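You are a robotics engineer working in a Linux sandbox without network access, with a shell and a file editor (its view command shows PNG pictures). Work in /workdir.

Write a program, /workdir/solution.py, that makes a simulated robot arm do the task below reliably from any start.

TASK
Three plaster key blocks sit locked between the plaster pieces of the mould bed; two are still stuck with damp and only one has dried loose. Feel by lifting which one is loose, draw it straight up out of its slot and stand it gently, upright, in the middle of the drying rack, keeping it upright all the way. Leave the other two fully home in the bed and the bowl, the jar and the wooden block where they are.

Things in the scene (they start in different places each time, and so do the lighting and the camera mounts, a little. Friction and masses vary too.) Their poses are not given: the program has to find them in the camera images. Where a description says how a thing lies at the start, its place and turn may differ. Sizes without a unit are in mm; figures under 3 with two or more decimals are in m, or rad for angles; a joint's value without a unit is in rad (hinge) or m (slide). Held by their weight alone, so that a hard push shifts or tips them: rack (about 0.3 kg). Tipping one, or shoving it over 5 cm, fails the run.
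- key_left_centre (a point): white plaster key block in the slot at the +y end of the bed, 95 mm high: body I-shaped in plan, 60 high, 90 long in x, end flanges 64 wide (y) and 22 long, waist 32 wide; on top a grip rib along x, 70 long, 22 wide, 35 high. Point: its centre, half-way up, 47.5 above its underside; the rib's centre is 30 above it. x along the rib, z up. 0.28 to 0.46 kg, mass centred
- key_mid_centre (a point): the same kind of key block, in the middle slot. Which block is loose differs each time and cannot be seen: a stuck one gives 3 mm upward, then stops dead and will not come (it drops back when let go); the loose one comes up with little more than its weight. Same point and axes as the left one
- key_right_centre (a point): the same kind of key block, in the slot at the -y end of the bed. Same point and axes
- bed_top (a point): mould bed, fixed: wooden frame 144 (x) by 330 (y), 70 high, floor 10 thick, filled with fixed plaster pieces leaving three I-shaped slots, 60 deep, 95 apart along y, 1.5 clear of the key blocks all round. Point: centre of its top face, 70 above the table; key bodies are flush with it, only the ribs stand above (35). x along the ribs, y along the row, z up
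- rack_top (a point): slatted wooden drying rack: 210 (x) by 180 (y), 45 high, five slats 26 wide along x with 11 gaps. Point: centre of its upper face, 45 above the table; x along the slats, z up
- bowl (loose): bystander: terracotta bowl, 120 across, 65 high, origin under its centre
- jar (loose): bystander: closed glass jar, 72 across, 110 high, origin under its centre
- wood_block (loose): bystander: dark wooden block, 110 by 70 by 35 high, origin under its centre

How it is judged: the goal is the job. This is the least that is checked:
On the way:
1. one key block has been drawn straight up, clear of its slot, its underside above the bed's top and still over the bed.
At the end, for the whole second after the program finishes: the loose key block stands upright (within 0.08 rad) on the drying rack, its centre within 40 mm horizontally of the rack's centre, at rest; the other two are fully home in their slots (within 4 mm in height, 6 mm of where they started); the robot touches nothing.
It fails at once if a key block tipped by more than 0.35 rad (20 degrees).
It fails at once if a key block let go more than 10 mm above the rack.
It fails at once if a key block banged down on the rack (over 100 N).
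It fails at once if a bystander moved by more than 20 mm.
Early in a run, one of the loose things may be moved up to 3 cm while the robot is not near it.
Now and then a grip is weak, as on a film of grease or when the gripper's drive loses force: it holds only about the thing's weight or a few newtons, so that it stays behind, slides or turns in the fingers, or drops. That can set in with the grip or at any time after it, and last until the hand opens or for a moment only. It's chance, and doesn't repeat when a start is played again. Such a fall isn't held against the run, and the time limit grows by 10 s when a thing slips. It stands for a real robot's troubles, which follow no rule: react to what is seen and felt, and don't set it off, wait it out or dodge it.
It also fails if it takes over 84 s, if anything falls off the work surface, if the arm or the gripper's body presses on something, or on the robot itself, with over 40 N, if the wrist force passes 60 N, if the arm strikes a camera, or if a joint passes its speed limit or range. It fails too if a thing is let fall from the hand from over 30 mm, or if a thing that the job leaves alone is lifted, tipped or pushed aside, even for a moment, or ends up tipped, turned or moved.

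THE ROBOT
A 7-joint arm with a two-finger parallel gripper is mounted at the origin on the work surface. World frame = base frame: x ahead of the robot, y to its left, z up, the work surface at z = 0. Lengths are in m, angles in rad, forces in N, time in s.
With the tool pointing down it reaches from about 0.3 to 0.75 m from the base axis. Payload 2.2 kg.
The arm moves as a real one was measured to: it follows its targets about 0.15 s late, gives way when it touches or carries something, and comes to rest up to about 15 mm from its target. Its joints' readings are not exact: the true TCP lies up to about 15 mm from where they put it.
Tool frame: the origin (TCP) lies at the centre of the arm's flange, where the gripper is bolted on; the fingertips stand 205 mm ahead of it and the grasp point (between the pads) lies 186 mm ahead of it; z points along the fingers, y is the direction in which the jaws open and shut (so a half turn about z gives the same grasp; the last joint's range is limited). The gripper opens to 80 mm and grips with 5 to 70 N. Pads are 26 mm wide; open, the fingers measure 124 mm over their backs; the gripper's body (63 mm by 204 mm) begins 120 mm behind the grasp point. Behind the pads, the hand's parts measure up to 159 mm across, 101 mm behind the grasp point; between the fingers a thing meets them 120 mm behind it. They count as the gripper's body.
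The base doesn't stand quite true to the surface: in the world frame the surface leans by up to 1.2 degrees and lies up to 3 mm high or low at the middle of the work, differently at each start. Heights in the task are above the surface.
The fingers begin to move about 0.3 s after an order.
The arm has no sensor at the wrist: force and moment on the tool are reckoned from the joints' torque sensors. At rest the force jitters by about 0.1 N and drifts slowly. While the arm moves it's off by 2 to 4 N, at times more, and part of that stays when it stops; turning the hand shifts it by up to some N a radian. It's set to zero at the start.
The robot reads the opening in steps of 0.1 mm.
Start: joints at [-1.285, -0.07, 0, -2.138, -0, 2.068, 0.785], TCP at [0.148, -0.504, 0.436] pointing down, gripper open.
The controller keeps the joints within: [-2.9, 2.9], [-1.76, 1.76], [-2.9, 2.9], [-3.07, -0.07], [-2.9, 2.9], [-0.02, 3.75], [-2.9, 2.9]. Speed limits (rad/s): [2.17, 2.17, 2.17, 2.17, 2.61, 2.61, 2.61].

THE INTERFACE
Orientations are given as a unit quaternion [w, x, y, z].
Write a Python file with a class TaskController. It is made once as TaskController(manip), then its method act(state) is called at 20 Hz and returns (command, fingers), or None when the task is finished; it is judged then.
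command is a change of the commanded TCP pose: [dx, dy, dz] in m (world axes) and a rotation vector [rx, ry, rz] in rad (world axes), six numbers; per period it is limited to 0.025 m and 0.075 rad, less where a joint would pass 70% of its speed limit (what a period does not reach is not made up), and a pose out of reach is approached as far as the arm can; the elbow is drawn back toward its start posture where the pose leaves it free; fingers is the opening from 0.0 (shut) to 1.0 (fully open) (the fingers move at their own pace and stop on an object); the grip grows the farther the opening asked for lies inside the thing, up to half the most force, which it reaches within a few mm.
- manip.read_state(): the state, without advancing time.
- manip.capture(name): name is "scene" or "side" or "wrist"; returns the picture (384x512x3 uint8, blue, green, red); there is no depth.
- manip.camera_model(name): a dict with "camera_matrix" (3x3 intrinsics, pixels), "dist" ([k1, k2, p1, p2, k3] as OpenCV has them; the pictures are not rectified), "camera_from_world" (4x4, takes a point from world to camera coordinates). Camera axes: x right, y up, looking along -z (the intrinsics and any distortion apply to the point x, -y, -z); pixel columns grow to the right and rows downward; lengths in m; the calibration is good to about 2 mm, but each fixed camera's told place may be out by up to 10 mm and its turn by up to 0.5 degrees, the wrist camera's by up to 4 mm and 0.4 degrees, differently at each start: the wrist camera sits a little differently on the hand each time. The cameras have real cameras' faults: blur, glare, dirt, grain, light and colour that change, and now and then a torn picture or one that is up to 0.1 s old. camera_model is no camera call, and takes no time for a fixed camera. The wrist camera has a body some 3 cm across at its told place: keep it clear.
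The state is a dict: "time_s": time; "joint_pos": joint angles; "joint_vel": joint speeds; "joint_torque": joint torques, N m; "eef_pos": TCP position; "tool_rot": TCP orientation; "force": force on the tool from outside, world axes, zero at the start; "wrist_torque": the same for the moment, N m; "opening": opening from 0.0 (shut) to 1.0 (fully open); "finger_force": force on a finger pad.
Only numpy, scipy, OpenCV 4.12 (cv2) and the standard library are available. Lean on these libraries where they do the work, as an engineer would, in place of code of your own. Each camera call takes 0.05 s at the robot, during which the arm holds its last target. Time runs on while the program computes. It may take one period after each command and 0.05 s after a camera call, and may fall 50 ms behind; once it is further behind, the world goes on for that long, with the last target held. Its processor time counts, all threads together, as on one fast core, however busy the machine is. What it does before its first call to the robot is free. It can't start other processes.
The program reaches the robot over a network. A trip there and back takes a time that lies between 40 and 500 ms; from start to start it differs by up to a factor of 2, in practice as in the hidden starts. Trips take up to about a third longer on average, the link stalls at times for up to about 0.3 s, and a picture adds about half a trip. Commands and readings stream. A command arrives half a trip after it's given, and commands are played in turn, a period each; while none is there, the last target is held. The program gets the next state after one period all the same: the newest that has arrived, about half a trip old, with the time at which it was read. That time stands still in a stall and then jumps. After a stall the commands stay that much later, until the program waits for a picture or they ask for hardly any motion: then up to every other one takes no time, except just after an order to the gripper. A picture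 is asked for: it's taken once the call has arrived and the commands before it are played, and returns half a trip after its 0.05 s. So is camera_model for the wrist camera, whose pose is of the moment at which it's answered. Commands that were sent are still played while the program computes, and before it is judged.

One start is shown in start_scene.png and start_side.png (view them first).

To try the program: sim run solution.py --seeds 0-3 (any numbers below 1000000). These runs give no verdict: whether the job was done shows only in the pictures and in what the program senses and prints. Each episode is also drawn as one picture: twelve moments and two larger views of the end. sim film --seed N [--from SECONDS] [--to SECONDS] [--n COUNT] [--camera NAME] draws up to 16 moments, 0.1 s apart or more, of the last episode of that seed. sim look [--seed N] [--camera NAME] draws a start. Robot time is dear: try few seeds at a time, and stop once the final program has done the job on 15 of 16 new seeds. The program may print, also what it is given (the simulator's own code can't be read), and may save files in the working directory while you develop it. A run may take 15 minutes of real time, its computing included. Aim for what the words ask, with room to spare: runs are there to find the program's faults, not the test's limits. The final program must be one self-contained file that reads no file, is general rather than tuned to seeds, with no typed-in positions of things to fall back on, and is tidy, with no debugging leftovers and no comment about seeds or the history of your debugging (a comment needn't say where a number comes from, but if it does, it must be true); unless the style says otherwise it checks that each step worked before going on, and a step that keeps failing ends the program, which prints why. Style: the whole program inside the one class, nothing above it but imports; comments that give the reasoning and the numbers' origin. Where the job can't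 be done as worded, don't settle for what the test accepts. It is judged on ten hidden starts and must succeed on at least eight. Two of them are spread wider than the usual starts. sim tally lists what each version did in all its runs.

```bash
cd /workdir; ls -la; sim --help; sim run --help; nproc
```

View /workdir/start_scene.png

View /workdir/start_side.png

```text
total 532
drwxr-xr-x  3 agent agent   4096 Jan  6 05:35 .
drwxr-xr-x 23 root  root    4096 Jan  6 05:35 ..
drwxr-xr-x  2 agent agent   4096 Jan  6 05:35 pics
-rw-r--r--  1 agent agent 292909 Jan  1  1970 start_scene.png
-rw-r--r--  1 agent agent 236652 Jan  1  1970 start_side.png
usage: sim [-h] {run,look,film,tally} ...

positional arguments:
  {run,look,film,tally}

options:
  -h, --help            show this help message and exit
usage: sim run [-h] [--seeds SEEDS] [--film] program

positional arguments:
  program

options:
  -h, --help     show this help message and exit
  --seeds SEEDS
  --film
4
```

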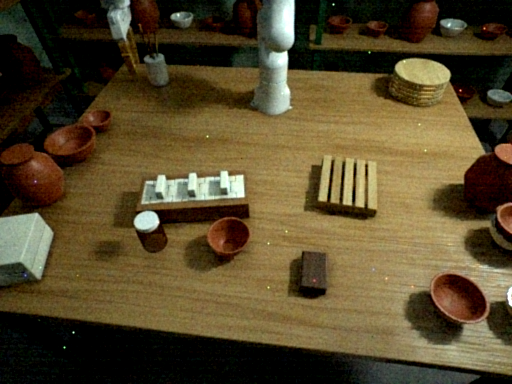

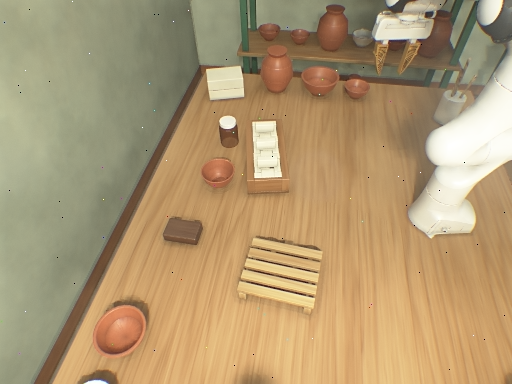

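```bash
cd /workdir; ls -la . pics; sim look --help; sim film --help; sim tally; for s in 1 2 3 4 5 6; do sim look --seed $s; done; sim look --seed 1 --camera wrist; python3 -c "import cv2,scipy,sys;print(cv2.__version__,scipy.__version__,sys.version)"; ls pics
```

```text
.:
total 532
drwxr-xr-x  3 agent agent   4096 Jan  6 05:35 .
drwxr-xr-x 23 root  root    4096 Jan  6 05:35 ..
drwxr-xr-x  2 agent agent   4096 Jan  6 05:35 pics
-rw-r--r--  1 agent agent 292909 Jan  1  1970 start_scene.png
-rw-r--r--  1 agent agent 236652 Jan  1  1970 start_side.png

pics:
total 8
drwxr-xr-x 2 agent agent 4096 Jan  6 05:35 .
drwxr-xr-x 3 agent agent 4096 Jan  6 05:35 ..
usage: sim look [-h] [--seed SEED] [--camera CAMERA]

options:
  -h, --help       show this help message and exit
  --seed SEED
  --camera CAMERA
usage: sim film [-h] [--seed SEED] [--from START] [--to STOP] [--n N]
                [--camera CAMERA]

options:
  -h, --help       show this help message and exit
  --seed SEED
  --from START
  --to STOP
  --n N
  --camera CAMERA
no runs yet
picture: /workdir/pics/look_1.png
picture: /workdir/pics/look_2.png
picture: /workdir/pics/look_3.png
picture: /workdir/pics/look_4.png
picture: /workdir/pics/look_5.png
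picture: /workdir/pics/look_6.png
picture: /workdir/pics/look_7.png
4.12.0 1.16.1 3.13.15 (main, Aug  5 2026, 12:25:43) [GCC 15.3.0]
look_1.png
look_2.png
look_3.png
look_4.png
look_5.png
look_6.png
look_7.png
```

```bash
cd /workdir; python3 -c "
import cv2,numpy as np
I=[cv2.imread(f'pics/look_{i}.png') for i in range(1,8)]
print([i.shape for i in I])
cv2.imwrite('m.png',np.vstack([np.hstack(I[:3]),np.hstack(I[3:6])]))"
```

View /workdir/m.png

View /workdir/pics/look_7.png

```text
[(384, 512, 3), (384, 512, 3), (384, 512, 3), (384, 512, 3), (384, 512, 3), (384, 512, 3), (384, 512, 3)]
```

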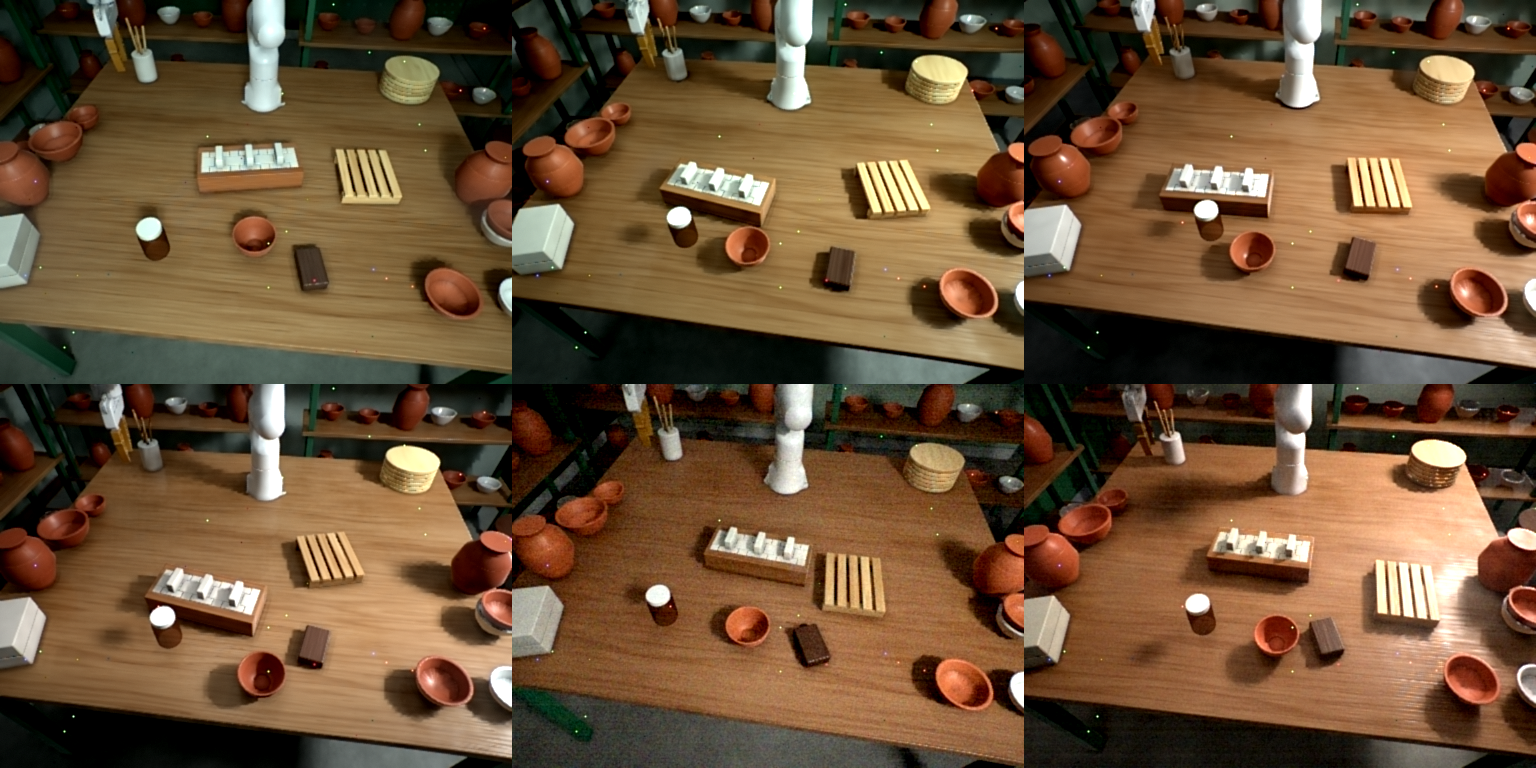

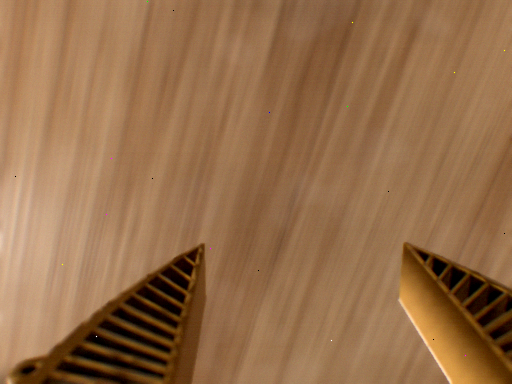

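```bash
cd /workdir; mkdir -p d; cat > probe.py <<'E'
import numpy as np, cv2, pickle, time
from scipy.spatial.transform import Rotation as R
np.set_printoptions(precision=4,suppress=True,linewidth=160)
class TaskController:
    def __init__(s,m):
        s.m=m; s.g=s.run(); s.D=[]
    def act(s,st):
        s.st=st
        return next(s.g,None)
    def rot(s):
        return R.from_quat(s.st['tool_rot'],scalar_first=True)
    def cap(s,n):
        im=s.m.capture(n); c=s.m.camera_model(n); s.D.append((n,im,c,s.m.read_state()))
        return c
    def go(s,p,r,T):
        n=int(T*20); p0=s.p.copy(); rv=(r*s.r.inv()).as_rotvec(); a0=0
        for i in range(1,n+1):
            u=i/n;a=u**3*(10-15*u+6*u*u)
            yield np.r_[(p-p0)*(a-a0),rv*(a-a0)],1.
            a0=a
        s.p=np.array(p);s.r=r
        for i in range(20):
            yield np.zeros(6),1.
            if i%4==3: print(s.st['time_s'],np.array(s.st['eef_pos'])-s.p,(s.rot()*s.r.inv()).as_rotvec(),np.array(s.st['force']))
        print(np.array(s.st['joint_pos']))
    def run(s):
        print(s.st)
        s.p=np.array(s.st['eef_pos']); s.r=s.rot(); print(s.r.as_matrix())
        for n in ['scene','side','wrist']:
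            c=s.cap(n); print(n,c,np.linalg.inv(c['camera_from_world']),s.m.read_state()['time_s'])
        T=np.eye(4);T[:3,:3]=s.r.as_matrix();T[:3,3]=s.p
        print(np.linalg.inv(T)@np.linalg.inv(c['camera_from_world']))
        r=R.from_matrix(np.diag([1,-1,-1.]))
        if (r*s.r.inv()).magnitude()>1.6: r=R.from_matrix(np.diag([-1,1,-1.]))
        yield from s.go(np.array([.48,-.12,.45]),r,3); s.cap('wrist')
        yield from s.go(np.array([.48,-.12,.36]),r,1); s.cap('wrist');s.cap('scene');s.cap('side')
        yield from s.go(np.array([.48,.25,.42]),r,2); s.cap('wrist')
        pickle.dump(s.D,open('d/p_%d.pkl'%(time.time()*1000),'wb'))
E
sim run probe.py --seeds 1; ls d pics
```

```text
seed 1: ran (12.17 s)
  peaks (forces smoothed over 0.04 s; joint_speed as a share of its limit): {'wrist_N': 1.05, 'joint_speed': 0.26}
  printed:
    {'time_s': 0.0, 'joint_pos': array([-1.285 , -0.071 ,  0.    , -2.1406,  0.    ,  2.068 ,  0.785 ]), 'joint_vel': array([-0.0013, -0.    ,  0.0018,  0.0015,  0.0007,  0.0007,  0.0008]), 'joint_torque': array([  0.453 , -27.7838,   0.4167,  23.0675,   0.5841,   2.5009,   0.0518]), 'eef_pos': array([ 0.1478, -0.5031,  0.4357]), 'tool_rot': array([-0.0005,  0.8006, -0.5992, -0.0006]), 'force': array([0., 0., 0.]), 'wrist_torque': array([ 0.003 , -0.0069,  0.002 ]), 'finger_force': 0.0, 'opening': 1.000223602484472}
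    [[ 0.2819 -0.9594 -0.0004]
     [-0.9594 -0.2819  0.0015]
     [-0.0015 -0.     -1.    ]]
    scene {'camera_matrix': array([[338.624,   0.   , 255.5  ],
           [  0.   , 338.624, 191.5  ],
           [  0.   ,   0.   ,   1.   ]]), 'dist': array([-0.05,  0.06,  0.  ,  0.  ,  0.  ]), 'camera_from_world': array([[-0.0942,  0.9955,  0.0092,  0.0305],
           [-0.7314, -0.0755,  0.6777,  0.3822],
           [ 0.6754,  0.0572,  0.7352, -1.4365],
           [ 0.    ,  0.    ,  0.    ,  1.    ]])} [[-0.0942 -0.7314  0.6754  1.2527]
     [ 0.9955 -0.0755  0.0572  0.0806]
     [ 0.0092  0.6777  0.7352  0.7968]
     [ 0.      0.      0.      1.    ]] 0.1417
    side {'camera_matrix': array([[345.12  ,   0.    , 263.2173],
           [  0.    , 344.7467, 191.98  ],
           [  0.    ,   0.    ,   1.    ]]), 'dist': array([-0.0546,  0.0641,  0.0003, -0.    , -0.0207]), 'camera_from_world': array([[-0.9822, -0.1876,  0.0042,  0.5694],
           [ 0.1427, -0.7324,  0.6658, -0.12  ],
           [-0.1219,  0.6546,  0.7461, -1.14  ],
           [ 0.    ,  0.    ,  0.    ,  1.    ]])} [[-0.9822  0.1427 -0.1219  0.4375]
     [-0.1876 -0.7324  0.6546  0.7651]
     [ 0.0042  0.6658  0.7461  0.9281]
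     [ 0.      0.      0.      1.    ]] 0.325
    wrist {'camera_matrix': array([[486.56,   0.  , 249.1 ],
           [  0.  , 486.56, 198.3 ],
           [  0.  ,   0.  ,   1.  ]]), 'dist': array([0.0151, 0.    , 0.    , 0.    , 0.    ]), 'camera_from_world': array([[-0.9596, -0.2812,  0.0001,  0.0245],
           [ 0.27  , -0.9213, -0.2798, -0.4661],
           [ 0.0788, -0.2685,  0.9601, -0.5687],
           [ 0.    ,  0.    ,  0.    ,  1.    ]])} [[-0.9596  0.27    0.0788  0.1941]
     [-0.2812 -0.9213 -0.2685 -0.5752]
     [ 0.0001 -0.2798  0.9601  0.4155]
     [ 0.      0.      0.      1.    ]] 0.5833
    [[-0.0007  0.9605  0.2783  0.0822]
     [ 1.      0.0007  0.0001 -0.0241]
     [-0.0001  0.2783 -0.9605  0.02  ]
     [ 0.      0.      0.      1.    ]]
    3.7833 [-0.0032  0.0017 -0.001 ] [ 0.0013 -0.0196 -0.0225] [ 2.6511  8.5329 -1.3027]
    3.9833 [-0.0032  0.001  -0.0009] [ 0.0019 -0.0198 -0.0201] [ 2.4122  8.6374 -0.8524]
    4.175 [-0.0032  0.0011 -0.0007] [ 0.0025 -0.0201 -0.017 ] [ 2.4173  8.7361 -1.1744]
    4.3833 [-0.0033  0.001  -0.0008] [ 0.0033 -0.02   -0.0144] [ 2.1629  8.835  -1.4107]
    4.5833 [-0.0033  0.001  -0.0008] [ 0.0039 -0.02   -0.012 ] [ 2.0657  8.6415 -1.2919]
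    [-0.4927 -0.1912  0.2352 -2.2365  0.0605  2.068   0.5074]
    6.1 [-0.0008 -0.0008 -0.0005] [0.0204 0.015  0.0061] [ 1.7549  7.8386 -0.1239]
    6.3083 [-0.0005 -0.0007 -0.0002] [0.0197 0.0124 0.0066] [1.0907 7.883  0.1651]
    6.5083 [-0.0005 -0.0008 -0.0002] [0.0197 0.0122 0.0066] [1.2198 7.8786 0.1267]
    6.7083 [-0.0005 -0.0007 -0.0001] [0.0196 0.0122 0.0066] [1.0805 8.0249 0.1708]
    6.9083 [-0.0005 -0.0007 -0.0001] [0.0196 0.0121 0.0066] [1.1515 7.9445 0.205 ]
    [-0.3717 -0.065   0.1231 -2.3382  0.0309  2.2568  0.5097]
    9.7417 [-0.0036 -0.002  -0.0011] [ 0.0214 -0.0155  0.0093] [2.6903 8.1565 1.2013]
    9.9417 [-0.0028 -0.0033 -0.0009] [ 0.021  -0.0136  0.0068] [1.7373 7.7586 0.5304]
    10.1333 [-0.003  -0.0029 -0.0009] [ 0.0212 -0.0133  0.0073] [1.845  7.6645 0.6819]
    10.3417 [-0.003  -0.0029 -0.0008] [ 0.0214 -0.0133  0.0074] [2.2032 7.6291 0.6031]
    10.5417 [-0.003  -0.003  -0.0007] [ 0.0216 -0.0132  0.0074] [2.1446 7.6208 0.6964]
    [ 0.2071 -0.0244  0.2678 -2.1339  0.0233  2.1318  1.2404]
seed 1 drawn, picture: /workdir/pics/film_1_1.png
1 run
d:
p_1799214217200.pkl

pics:
film_1_1.png
look_1.png
look_2.png
look_3.png
look_4.png
look_5.png
look_6.png
look_7.png
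```

```bash
cd /workdir; python3 -c "
import cv2,numpy as np,pickle,glob
from scipy.spatial.transform import Rotation as R
np.set_printoptions(precision=4,suppress=True)
D=pickle.load(open(glob.glob('d/p_*')[0],'rb'))
I=[d[1] for d in D]
for n,im,c,s in D:
  if n=='wrist':
    T=np.eye(4);T[:3,:3]=R.from_quat(s['tool_rot'],scalar_first=True).as_matrix();T[:3,3]=s['eef_pos'];print(np.linalg.inv(T)@np.linalg.inv(c['camera_from_world']))
cv2.imwrite('m.png',cv2.resize(np.vstack([np.hstack([I[3],I[4]]),np.hstack([I[7],I[6]])]),None,fx=1.7,fy=1.7,interpolation=cv2.INTER_CUBIC))"
```

View /workdir/m.png

```text
[[-0.0007  0.9605  0.2783  0.0822]
 [ 1.      0.0007  0.0001 -0.0241]
 [-0.0001  0.2783 -0.9605  0.02  ]
 [ 0.      0.      0.      1.    ]]
[[-0.0007  0.9605  0.2783  0.0822]
 [ 1.      0.0007  0.0001 -0.0241]
 [-0.0001  0.2783 -0.9605  0.02  ]
 [ 0.      0.      0.      1.    ]]
[[-0.0007  0.9605  0.2783  0.0822]
 [ 1.      0.0007  0.0001 -0.0241]
 [-0.0001  0.2783 -0.9605  0.02  ]
 [ 0.      0.      0.      1.    ]]
[[-0.0007  0.9605  0.2783  0.0822]
 [ 1.      0.0007  0.0001 -0.0241]
 [-0.0001  0.2783 -0.9605  0.02  ]
 [ 0.      0.      0.      1.    ]]
```

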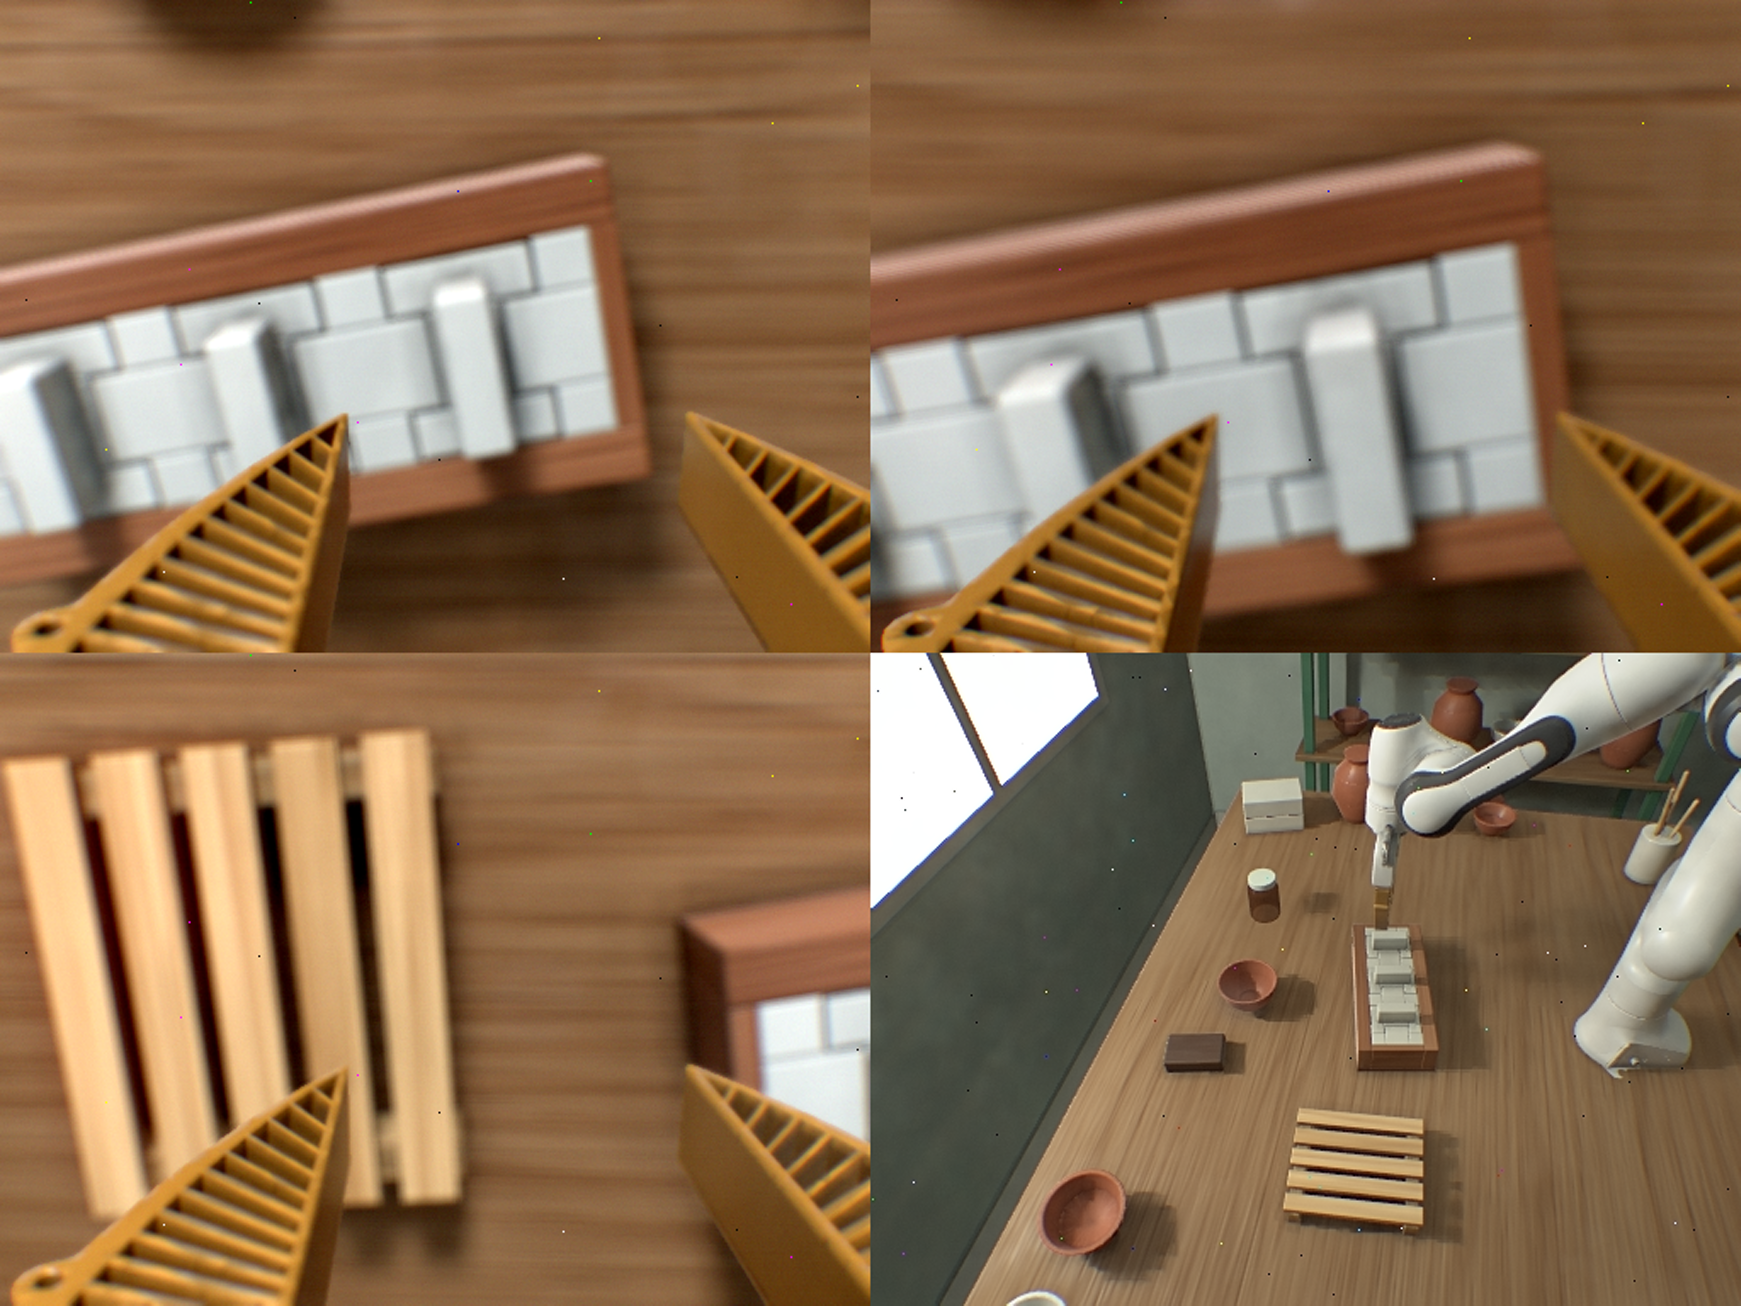

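```bash
cd /workdir; cat > snap.py <<'E'
import pickle,time
class TaskController:
    def __init__(s,m): s.m=m
    def act(s,st):
        D=[(n,s.m.capture(n),s.m.camera_model(n),st) for n in ['scene','side','wrist']]
        pickle.dump(D,open('d/s_%d.pkl'%(time.time()*1e6),'wb')); print(s.m.read_state()['time_s'])
E
sim run snap.py --seeds 2-13 | grep -v drawn | tr '\n' ' ' | cut -c1-1500
cat > u.py <<'E'
import cv2,numpy as np,pickle,glob
from scipy.spatial.transform import Rotation as R
np.set_printoptions(precision=4,suppress=True,linewidth=170)
def proj(c,P):
    T=c['camera_from_world'];Q=(P.reshape(-1,3)@T[:3,:3].T+T[:3,3])*[1,-1,-1]
    return cv2.projectPoints(Q,np.zeros(3),np.zeros(3),c['camera_matrix'],c['dist'])[0].reshape(P.shape[:-1]+(2,))
def rect(im,c,x0,x1,y0,y1,z,s):
    X,Y=np.meshgrid(np.arange(x0,x1,s),np.arange(y0,y1,s),indexing='ij')
    return cv2.remap(im,proj(c,np.dstack([X,Y,0*X+z])).astype('f4'),None,cv2.INTER_CUBIC)
def mont(I,n,f='m.png'):
    I=list(I)
    while len(I)%n: I.append(I[0]*0)
    cv2.imwrite(f,np.vstack([np.hstack(I[i:i+n]) for i in range(0,len(I),n)]))
E
python3 -c "
from u import *
I=[];W=[]
for f in sorted(glob.glob('d/s_*')):
  D=pickle.load(open(f,'rb'))
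  for n,im,c,s in D[:2]: I.append(rect(im,c,.2,.85,-.55,.55,.06,.003))
  n,im,c,s=D[2]
  T=np.eye(4);T[:3,:3]=R.from_quat(s['tool_rot'],scalar_first=True).as_matrix();T[:3,3]=s['eef_pos'];H=np.linalg.inv(T)@np.linalg.inv(c['camera_from_world']);print(H[:3,3],H[:3,2],c['camera_matrix'][0])
  for y in(-.04,.04):
    for x in (-.013,0,.013):
      p=proj(c,(T@[x,y,.205,1])[None,:3])[0];cv2.circle(im,tuple(p.round().astype(int)),2,(0,255,0),-1)
  W.append(im[184:])
mont(I,4);mont(W,3,'m3.png')
D=pickle.load(open(glob.glob('d/p_*')[0],'rb'))
mont([rect(D[i][1],D[i][2],.36,.56,-.2,.2,.07,.0005) for i in (3,4,0,1)],2,'m2.png')
"
```

View /workdir/m.png

View /workdir/m2.png

View /workdir/m3.png

```text
seed 2: ran (2.17 s)   peaks (forces smoothed over 0.04 s; joint_speed as a share of its limit): {'wrist_N': 0.05, 'joint_speed': 0.0}   printed:     0.8 seed 3: ran (1.92 s)   peaks (forces smoothed over 0.04 s; joint_speed as a share of its limit): {'wrist_N': 0.06, 'joint_speed': 0.0}   printed:     0.575 seed 4: ran (1.98 s)   peaks (forces smoothed over 0.04 s; joint_speed as a share of its limit): {'wrist_N': 0.04, 'joint_speed': 0.0}   printed:     0.6417 seed 5: ran (2.03 s)   peaks (forces smoothed over 0.04 s; joint_speed as a share of its limit): {'wrist_N': 0.05, 'joint_speed': 0.0}   printed:     0.6833 seed 6: ran (2.12 s)   peaks (forces smoothed over 0.04 s; joint_speed as a share of its limit): {'wrist_N': 0.06, 'joint_speed': 0.0}   printed:     0.7583 seed 7: ran (1.89 s)   peaks (forces smoothed over 0.04 s; joint_speed as a share of its limit): {'wrist_N': 0.05, 'joint_speed': 0.0}   printed:     0.55 seed 8: ran (1.93 s)   peaks (forces smoothed over 0.04 s; joint_speed as a share of its limit): {'wrist_N': 0.05, 'joint_speed': 0.0}   printed:     0.5917 seed 9: ran (2.15 s)   peaks (forces smoothed over 0.04 s; joint_speed as a share of its limit): {'wrist_N': 0.06, 'joint_speed': 0.0}   printed:     0.7833 seed 10: ran (2.03 s)   peaks (forces smoothed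 over 0.04 s; joint_speed as a share of its limit): {'wrist_N': 0.04, 'joint_speed': 0.0}   printed:     0.6833 seed 11: ran (2.15 s)   peaks (forces smoothed over 0.04 s; joint_speed as a share of its li
[ 0.0822 -0.0241  0.02  ] [ 0.2783  0.0001 -0.9605] [486.56   0.   249.1 ]
[ 0.0822 -0.0241  0.02  ] [ 0.2783  0.0001 -0.9605] [486.56   0.   249.1 ]
[ 0.0822 -0.0241  0.02  ] [ 0.2783  0.0001 -0.9605] [486.56   0.   249.1 ]
[ 0.0822 -0.0241  0.02  ] [ 0.2783  0.0001 -0.9605] [486.56   0.   249.1 ]
[ 0.0822 -0.0241  0.02  ] [ 0.2783  0.0001 -0.9605] [486.56   0.   249.1 ]
[ 0.0822 -0.0241  0.02  ] [ 0.2783  0.0001 -0.9605] [486.56   0.   249.1 ]
[ 0.0822 -0.0241  0.02  ] [ 0.2783  0.0001 -0.9605] [486.56   0.   249.1 ]
[ 0.0822 -0.0241  0.02  ] [ 0.2783  0.0001 -0.9605] [486.56   0.   249.1 ]
[ 0.0822 -0.0241  0.02  ] [ 0.2783  0.0001 -0.9605] [486.56   0.   249.1 ]
[ 0.0822 -0.0241  0.02  ] [ 0.2783  0.0001 -0.9605] [486.56   0.   249.1 ]
[ 0.0822 -0.0241  0.02  ] [ 0.2783  0.0001 -0.9605] [486.56   0.   249.1 ]
[ 0.0822 -0.0241  0.02  ] [ 0.2783  0.0001 -0.9605] [486.56   0.   249.1 ]
```

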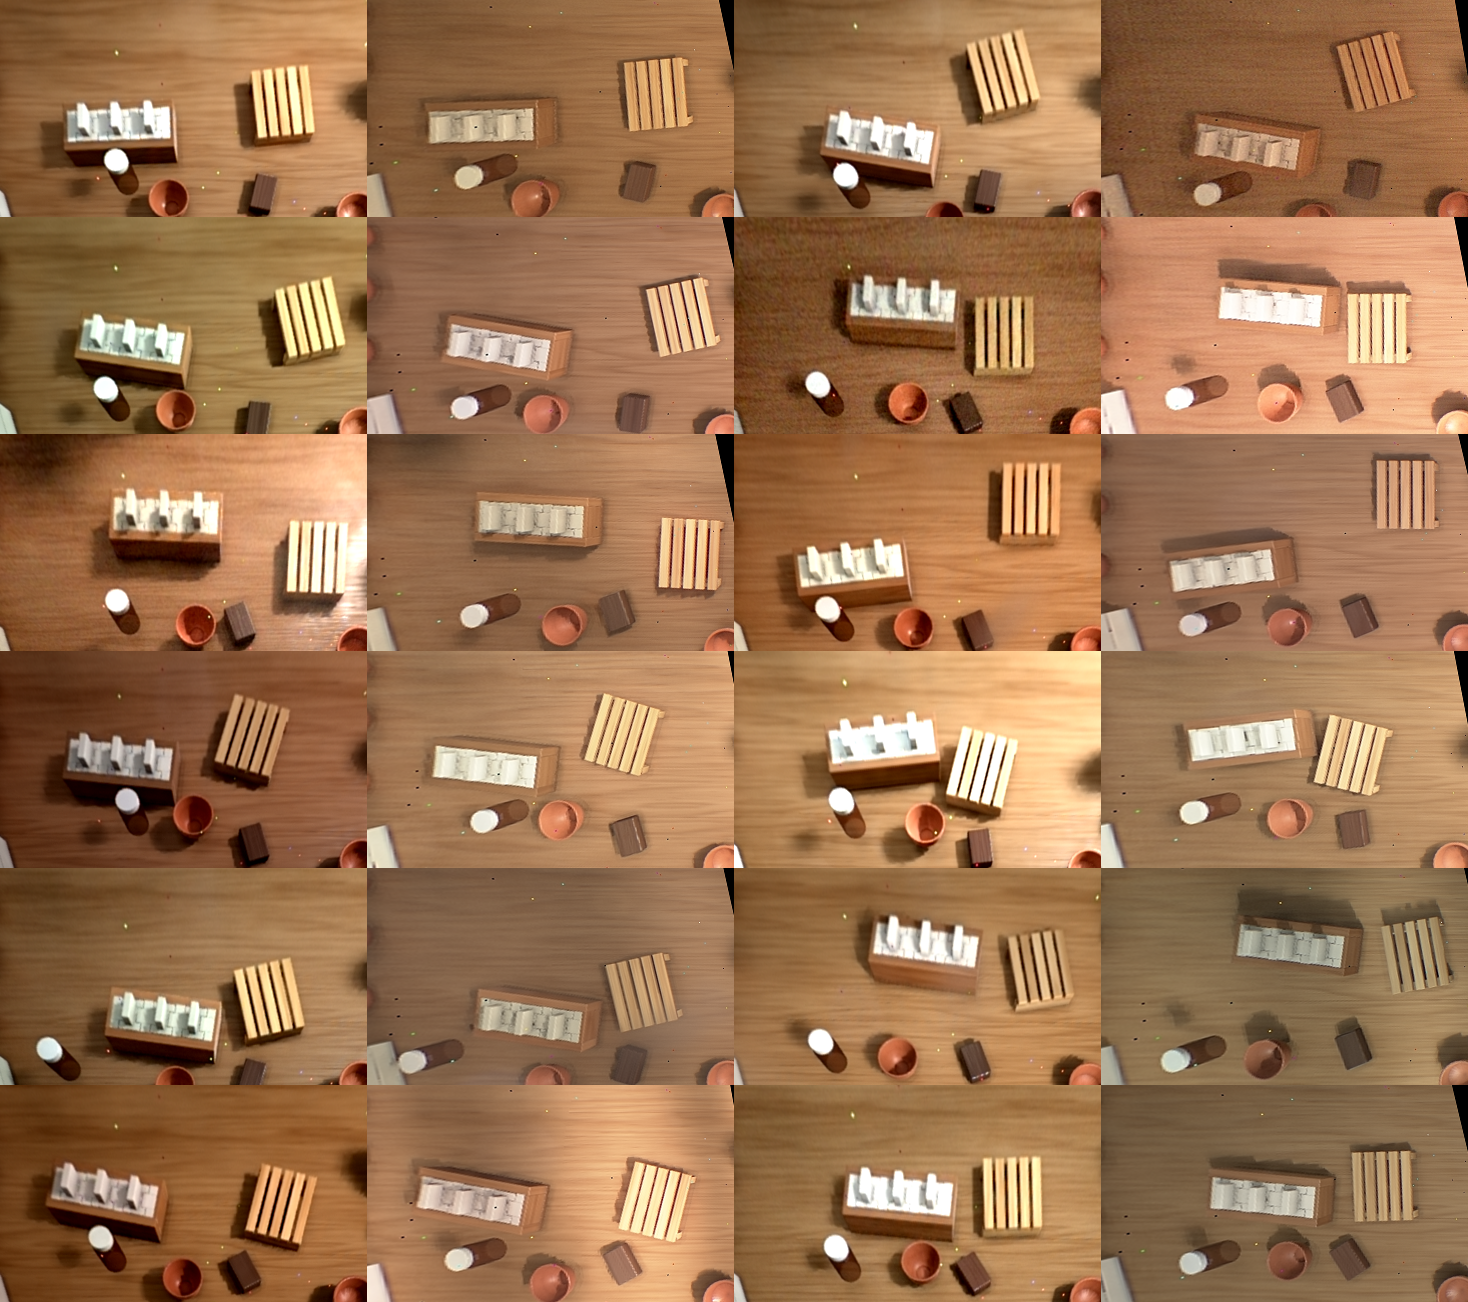

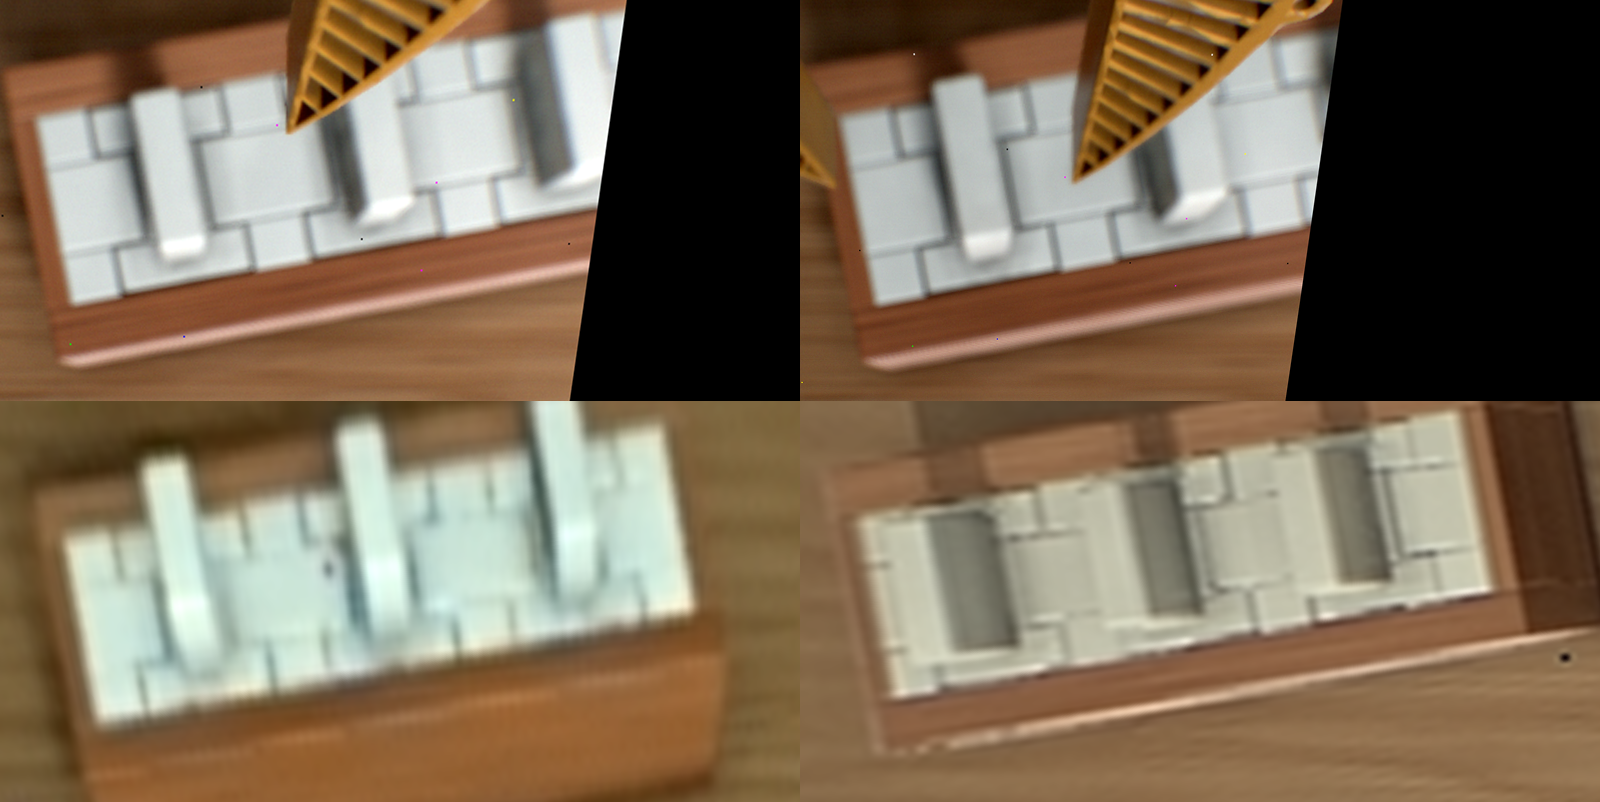

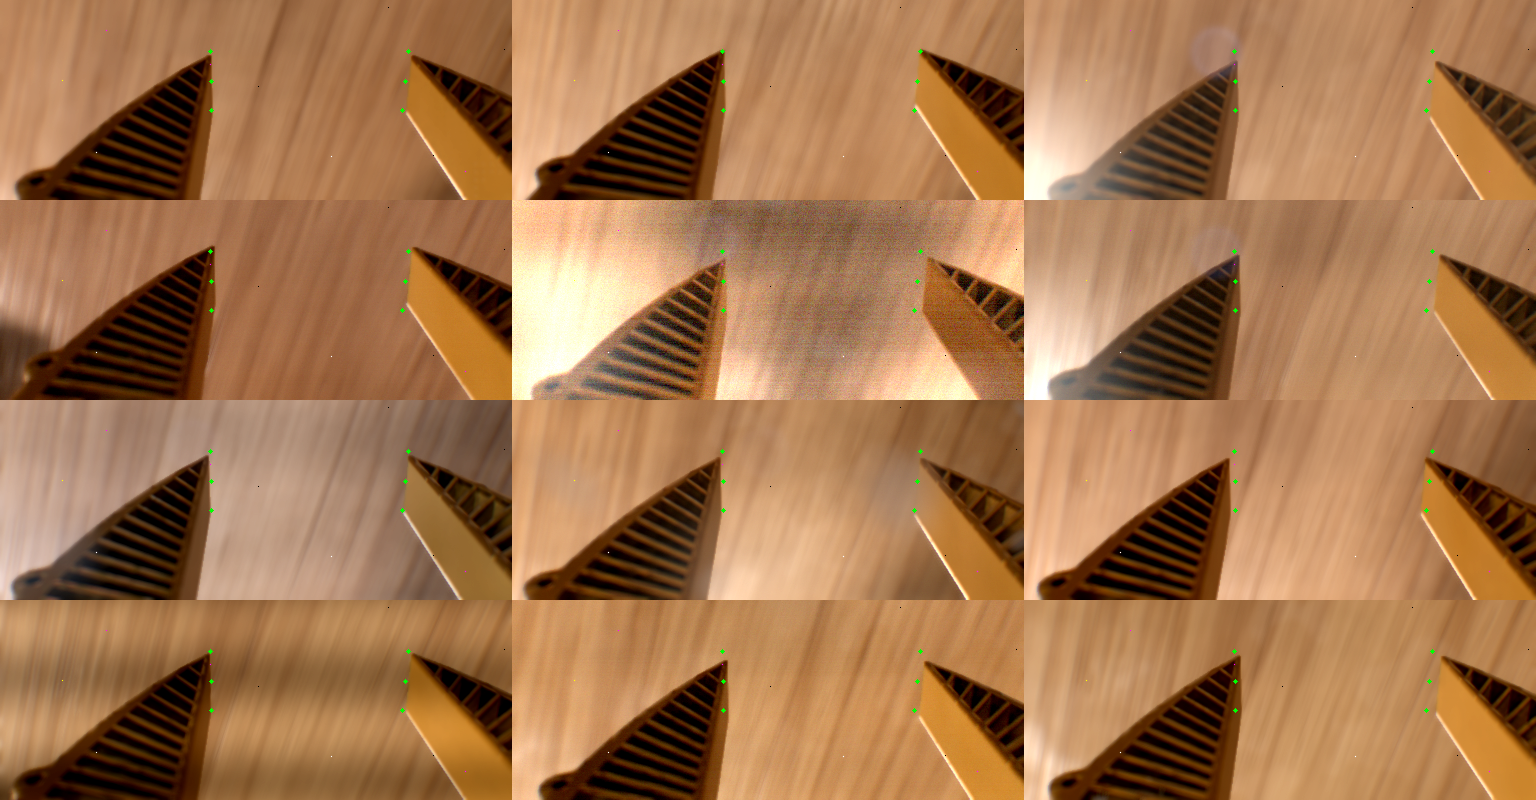

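```bash
cd /workdir; cat > base.py <<'E'
import cv2
import numpy as np
from scipy.ndimage import gaussian_filter1d, map_coordinates
from scipy.optimize import least_squares
from scipy.spatial.transform import Rotation


class Base:
    BED_TOP=.07; RACK_TOP=.045; FIELD=(.093,.306); PITCH=.095; TIP=.205
    @staticmethod
    def project(camera, points):
        pose, matrix = camera["camera_from_world"], camera["camera_matrix"]
        k1, k2, p1, p2, k3 = camera["dist"]
        q = points @ pose[:3, :3].T + pose[:3, 3]
        depth = np.maximum(-q[..., 2], 1e-3)
        x, y = q[..., 0] / depth, -q[..., 1] / depth
        r2 = np.minimum(x * x + y * y, 1.5)
        radial = 1 + r2 * (k1 + r2 * (k2 + r2 * k3))
        return np.stack([matrix[0, 0] * x * radial + matrix[0, 2],
                         matrix[1, 1] * y * radial + matrix[1, 2]], axis=-1)

    def plan_view(self, image, camera, centre, half, height, step):
        xs = centre[0] + np.arange(-half[0], half[0], step)
        ys = centre[1] + np.arange(-half[1], half[1], step)
        x, y = np.meshgrid(xs, ys, indexing="ij")
        pixels = self.project(camera, np.dstack([x, y, np.full_like(x, height)])).astype(np.float32)
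        return cv2.remap(image, pixels, None, cv2.INTER_LINEAR, borderMode=cv2.BORDER_REPLICATE), xs, ys

    def bed_pattern(self, x, y):
        field = (abs(x) < self.FIELD[0] / 2) & (abs(y) < self.FIELD[1] / 2)
        frame = (abs(x) < .072) & (abs(y) < .175) & ~field
        return field, frame

    def rack_pattern(self, x, y):
        top = (abs(x) < .105) & (abs(y) < .087)
        gaps = top & (abs((y + .0185) % .037 - .0185) > .013)
        return top & ~gaps, gaps

    def match(self, image, camera, pattern, height, centre, half, yaws, step):
        view, xs, ys = self.plan_view(image, camera, centre, np.add(half, .2), height, step)
        view = (view - view.mean()).astype(np.float32)
        n = int(.19 / step)
        fine = (np.arange(4 * n + 2) - 2 * n - .5) * step / 2
        x, y = np.meshgrid(fine.astype('f4'), fine.astype('f4'), indexing="ij")
        best = (-1, None, None)
        for yaw in yaws:
            c, s = float(np.cos(yaw)), float(np.sin(yaw))
            light, dark = (cv2.resize(m.astype(np.float32), None, fx=.5, fy=.5, interpolation=cv2.INTER_AREA)
                           for m in pattern(c * x + s * y, c * y - s * x))
            area = light + dark
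            template = light - area * light.sum() / area.sum()
            def corr(a, b): return cv2.matchTemplate(a, b, cv2.TM_CCORR)
            variance = corr(view * view, area) - corr(view, area) ** 2 / area.sum()
            score = corr(view, template) / np.sqrt((variance + area.sum() * .05 ** 2) * (template ** 2).sum())
            _, peak, _, (j, i) = cv2.minMaxLoc(score)
            if peak > best[0]:
                best = (peak, np.array([xs[i + n], ys[j + n], height]), yaw)
        return best
    @staticmethod
    def whiteness(image):
        b, g, r = cv2.split(np.log(cv2.medianBlur(image, 3).astype(np.float32) + 10))
        return b - .5 * r
    @staticmethod
    def lightness(image):
        return np.log(cv2.cvtColor(image, cv2.COLOR_BGR2GRAY).astype(np.float32) + 10)
E
cat > t1.py <<'E'
from u import *; from base import Base; import time
cv2.setNumThreads(1)
b=Base()
for f in sorted(glob.glob('d/[ps]_*')):
  D=pickle.load(open(f,'rb')); o=[];t=time.process_time()
  for pat,ft,h in((b.bed_pattern,b.whiteness,.07),(b.rack_pattern,b.lightness,.045)):
   for n,im,c,s in D[:2]:
    r=b.match(ft(im),c,pat,h,(.5,0),(.27,.55),np.arange(-1.5,1.6,.1),.006)
    r2=b.match(ft(im),c,pat,h,r[1],(.02,.02),r[2]+np.arange(-.08,.09,.02),.003)
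    o.append('%.2f %.2f [%.3f %.3f %.2f]'%(r[0],r2[0],*r2[1][:2],r2[2]))
  print(' | '.join(o),round(time.process_time()-t,2))
E
python3 t1.py
```

```text
0.87 0.87 [0.446 -0.010 0.20] | 0.89 0.89 [0.437 -0.013 0.18] | 0.76 0.84 [0.440 0.371 0.06] | 0.82 0.85 [0.437 0.371 0.08] 0.43
0.79 0.83 [0.578 -0.190 0.04] | 0.94 0.96 [0.575 -0.196 0.02] | 0.83 0.84 [0.491 0.302 0.10] | 0.77 0.77 [0.485 0.308 0.08] 0.42
0.82 0.82 [0.623 -0.109 -0.18] | 0.92 0.94 [0.638 -0.103 -0.16] | 0.76 0.88 [0.401 0.260 0.26] | 0.76 0.79 [0.416 0.260 0.28] 0.42
0.80 0.83 [0.581 -0.145 -0.14] | 0.93 0.94 [0.590 -0.145 -0.16] | 0.90 0.89 [0.482 0.383 0.22] | 0.79 0.79 [0.503 0.386 0.20] 0.42
0.80 0.80 [0.467 -0.037 -0.06] | 0.95 0.94 [0.467 -0.034 -0.08] | 0.88 0.85 [0.533 0.263 0.02] | 0.76 0.72 [0.536 0.269 0.02] 0.43
0.68 0.69 [0.452 -0.052 -0.04] | 0.91 0.95 [0.455 -0.049 -0.06] | 0.71 0.87 [0.557 0.407 -0.04] | 0.64 0.78 [0.551 0.410 -0.04] 0.42
0.83 0.82 [0.602 -0.196 0.10] | 0.94 0.94 [0.605 -0.175 0.12] | 0.71 0.84 [0.383 0.344 -0.02] | 0.86 0.77 [0.383 0.356 0.02] 0.37
0.84 0.83 [0.533 -0.187 -0.10] | 0.96 0.96 [0.545 -0.187 -0.10] | 0.89 0.87 [0.434 0.209 -0.30] | 0.82 0.80 [0.455 0.203 -0.28] 0.37
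0.82 0.81 [0.482 -0.103 0.10] | 0.95 0.96 [0.464 -0.115 0.12] | 0.67 0.74 [0.536 0.194 -0.24] | 0.69 0.81 [0.512 0.188 -0.24] 0.38
0.79 0.80 [0.656 -0.058 -0.14] | 0.92 0.94 [0.653 -0.055 -0.14] | 0.85 0.87 [0.578 0.260 0.22] | 0.75 0.80 [0.572 0.263 0.24] 0.42
0.81 0.83 [0.440 0.026 -0.14] | 0.94 0.93 [0.434 0.026 -0.12] | 0.80 0.85 [0.476 0.374 0.18] | 0.80 0.83 [0.461 0.383 0.18] 0.42
0.83 0.82 [0.530 -0.226 -0.20] | 0.96 0.95 [0.545 -0.229 -0.18] | 0.71 0.83 [0.542 0.296 -0.24] | 0.66 0.78 [0.554 0.305 -0.24] 0.46
0.84 0.83 [0.539 -0.049 -0.10] | 0.95 0.95 [0.536 -0.055 -0.10] | 0.86 0.86 [0.509 0.287 0.02] | 0.60 0.82 [0.509 0.284 0.04] 0.46
```

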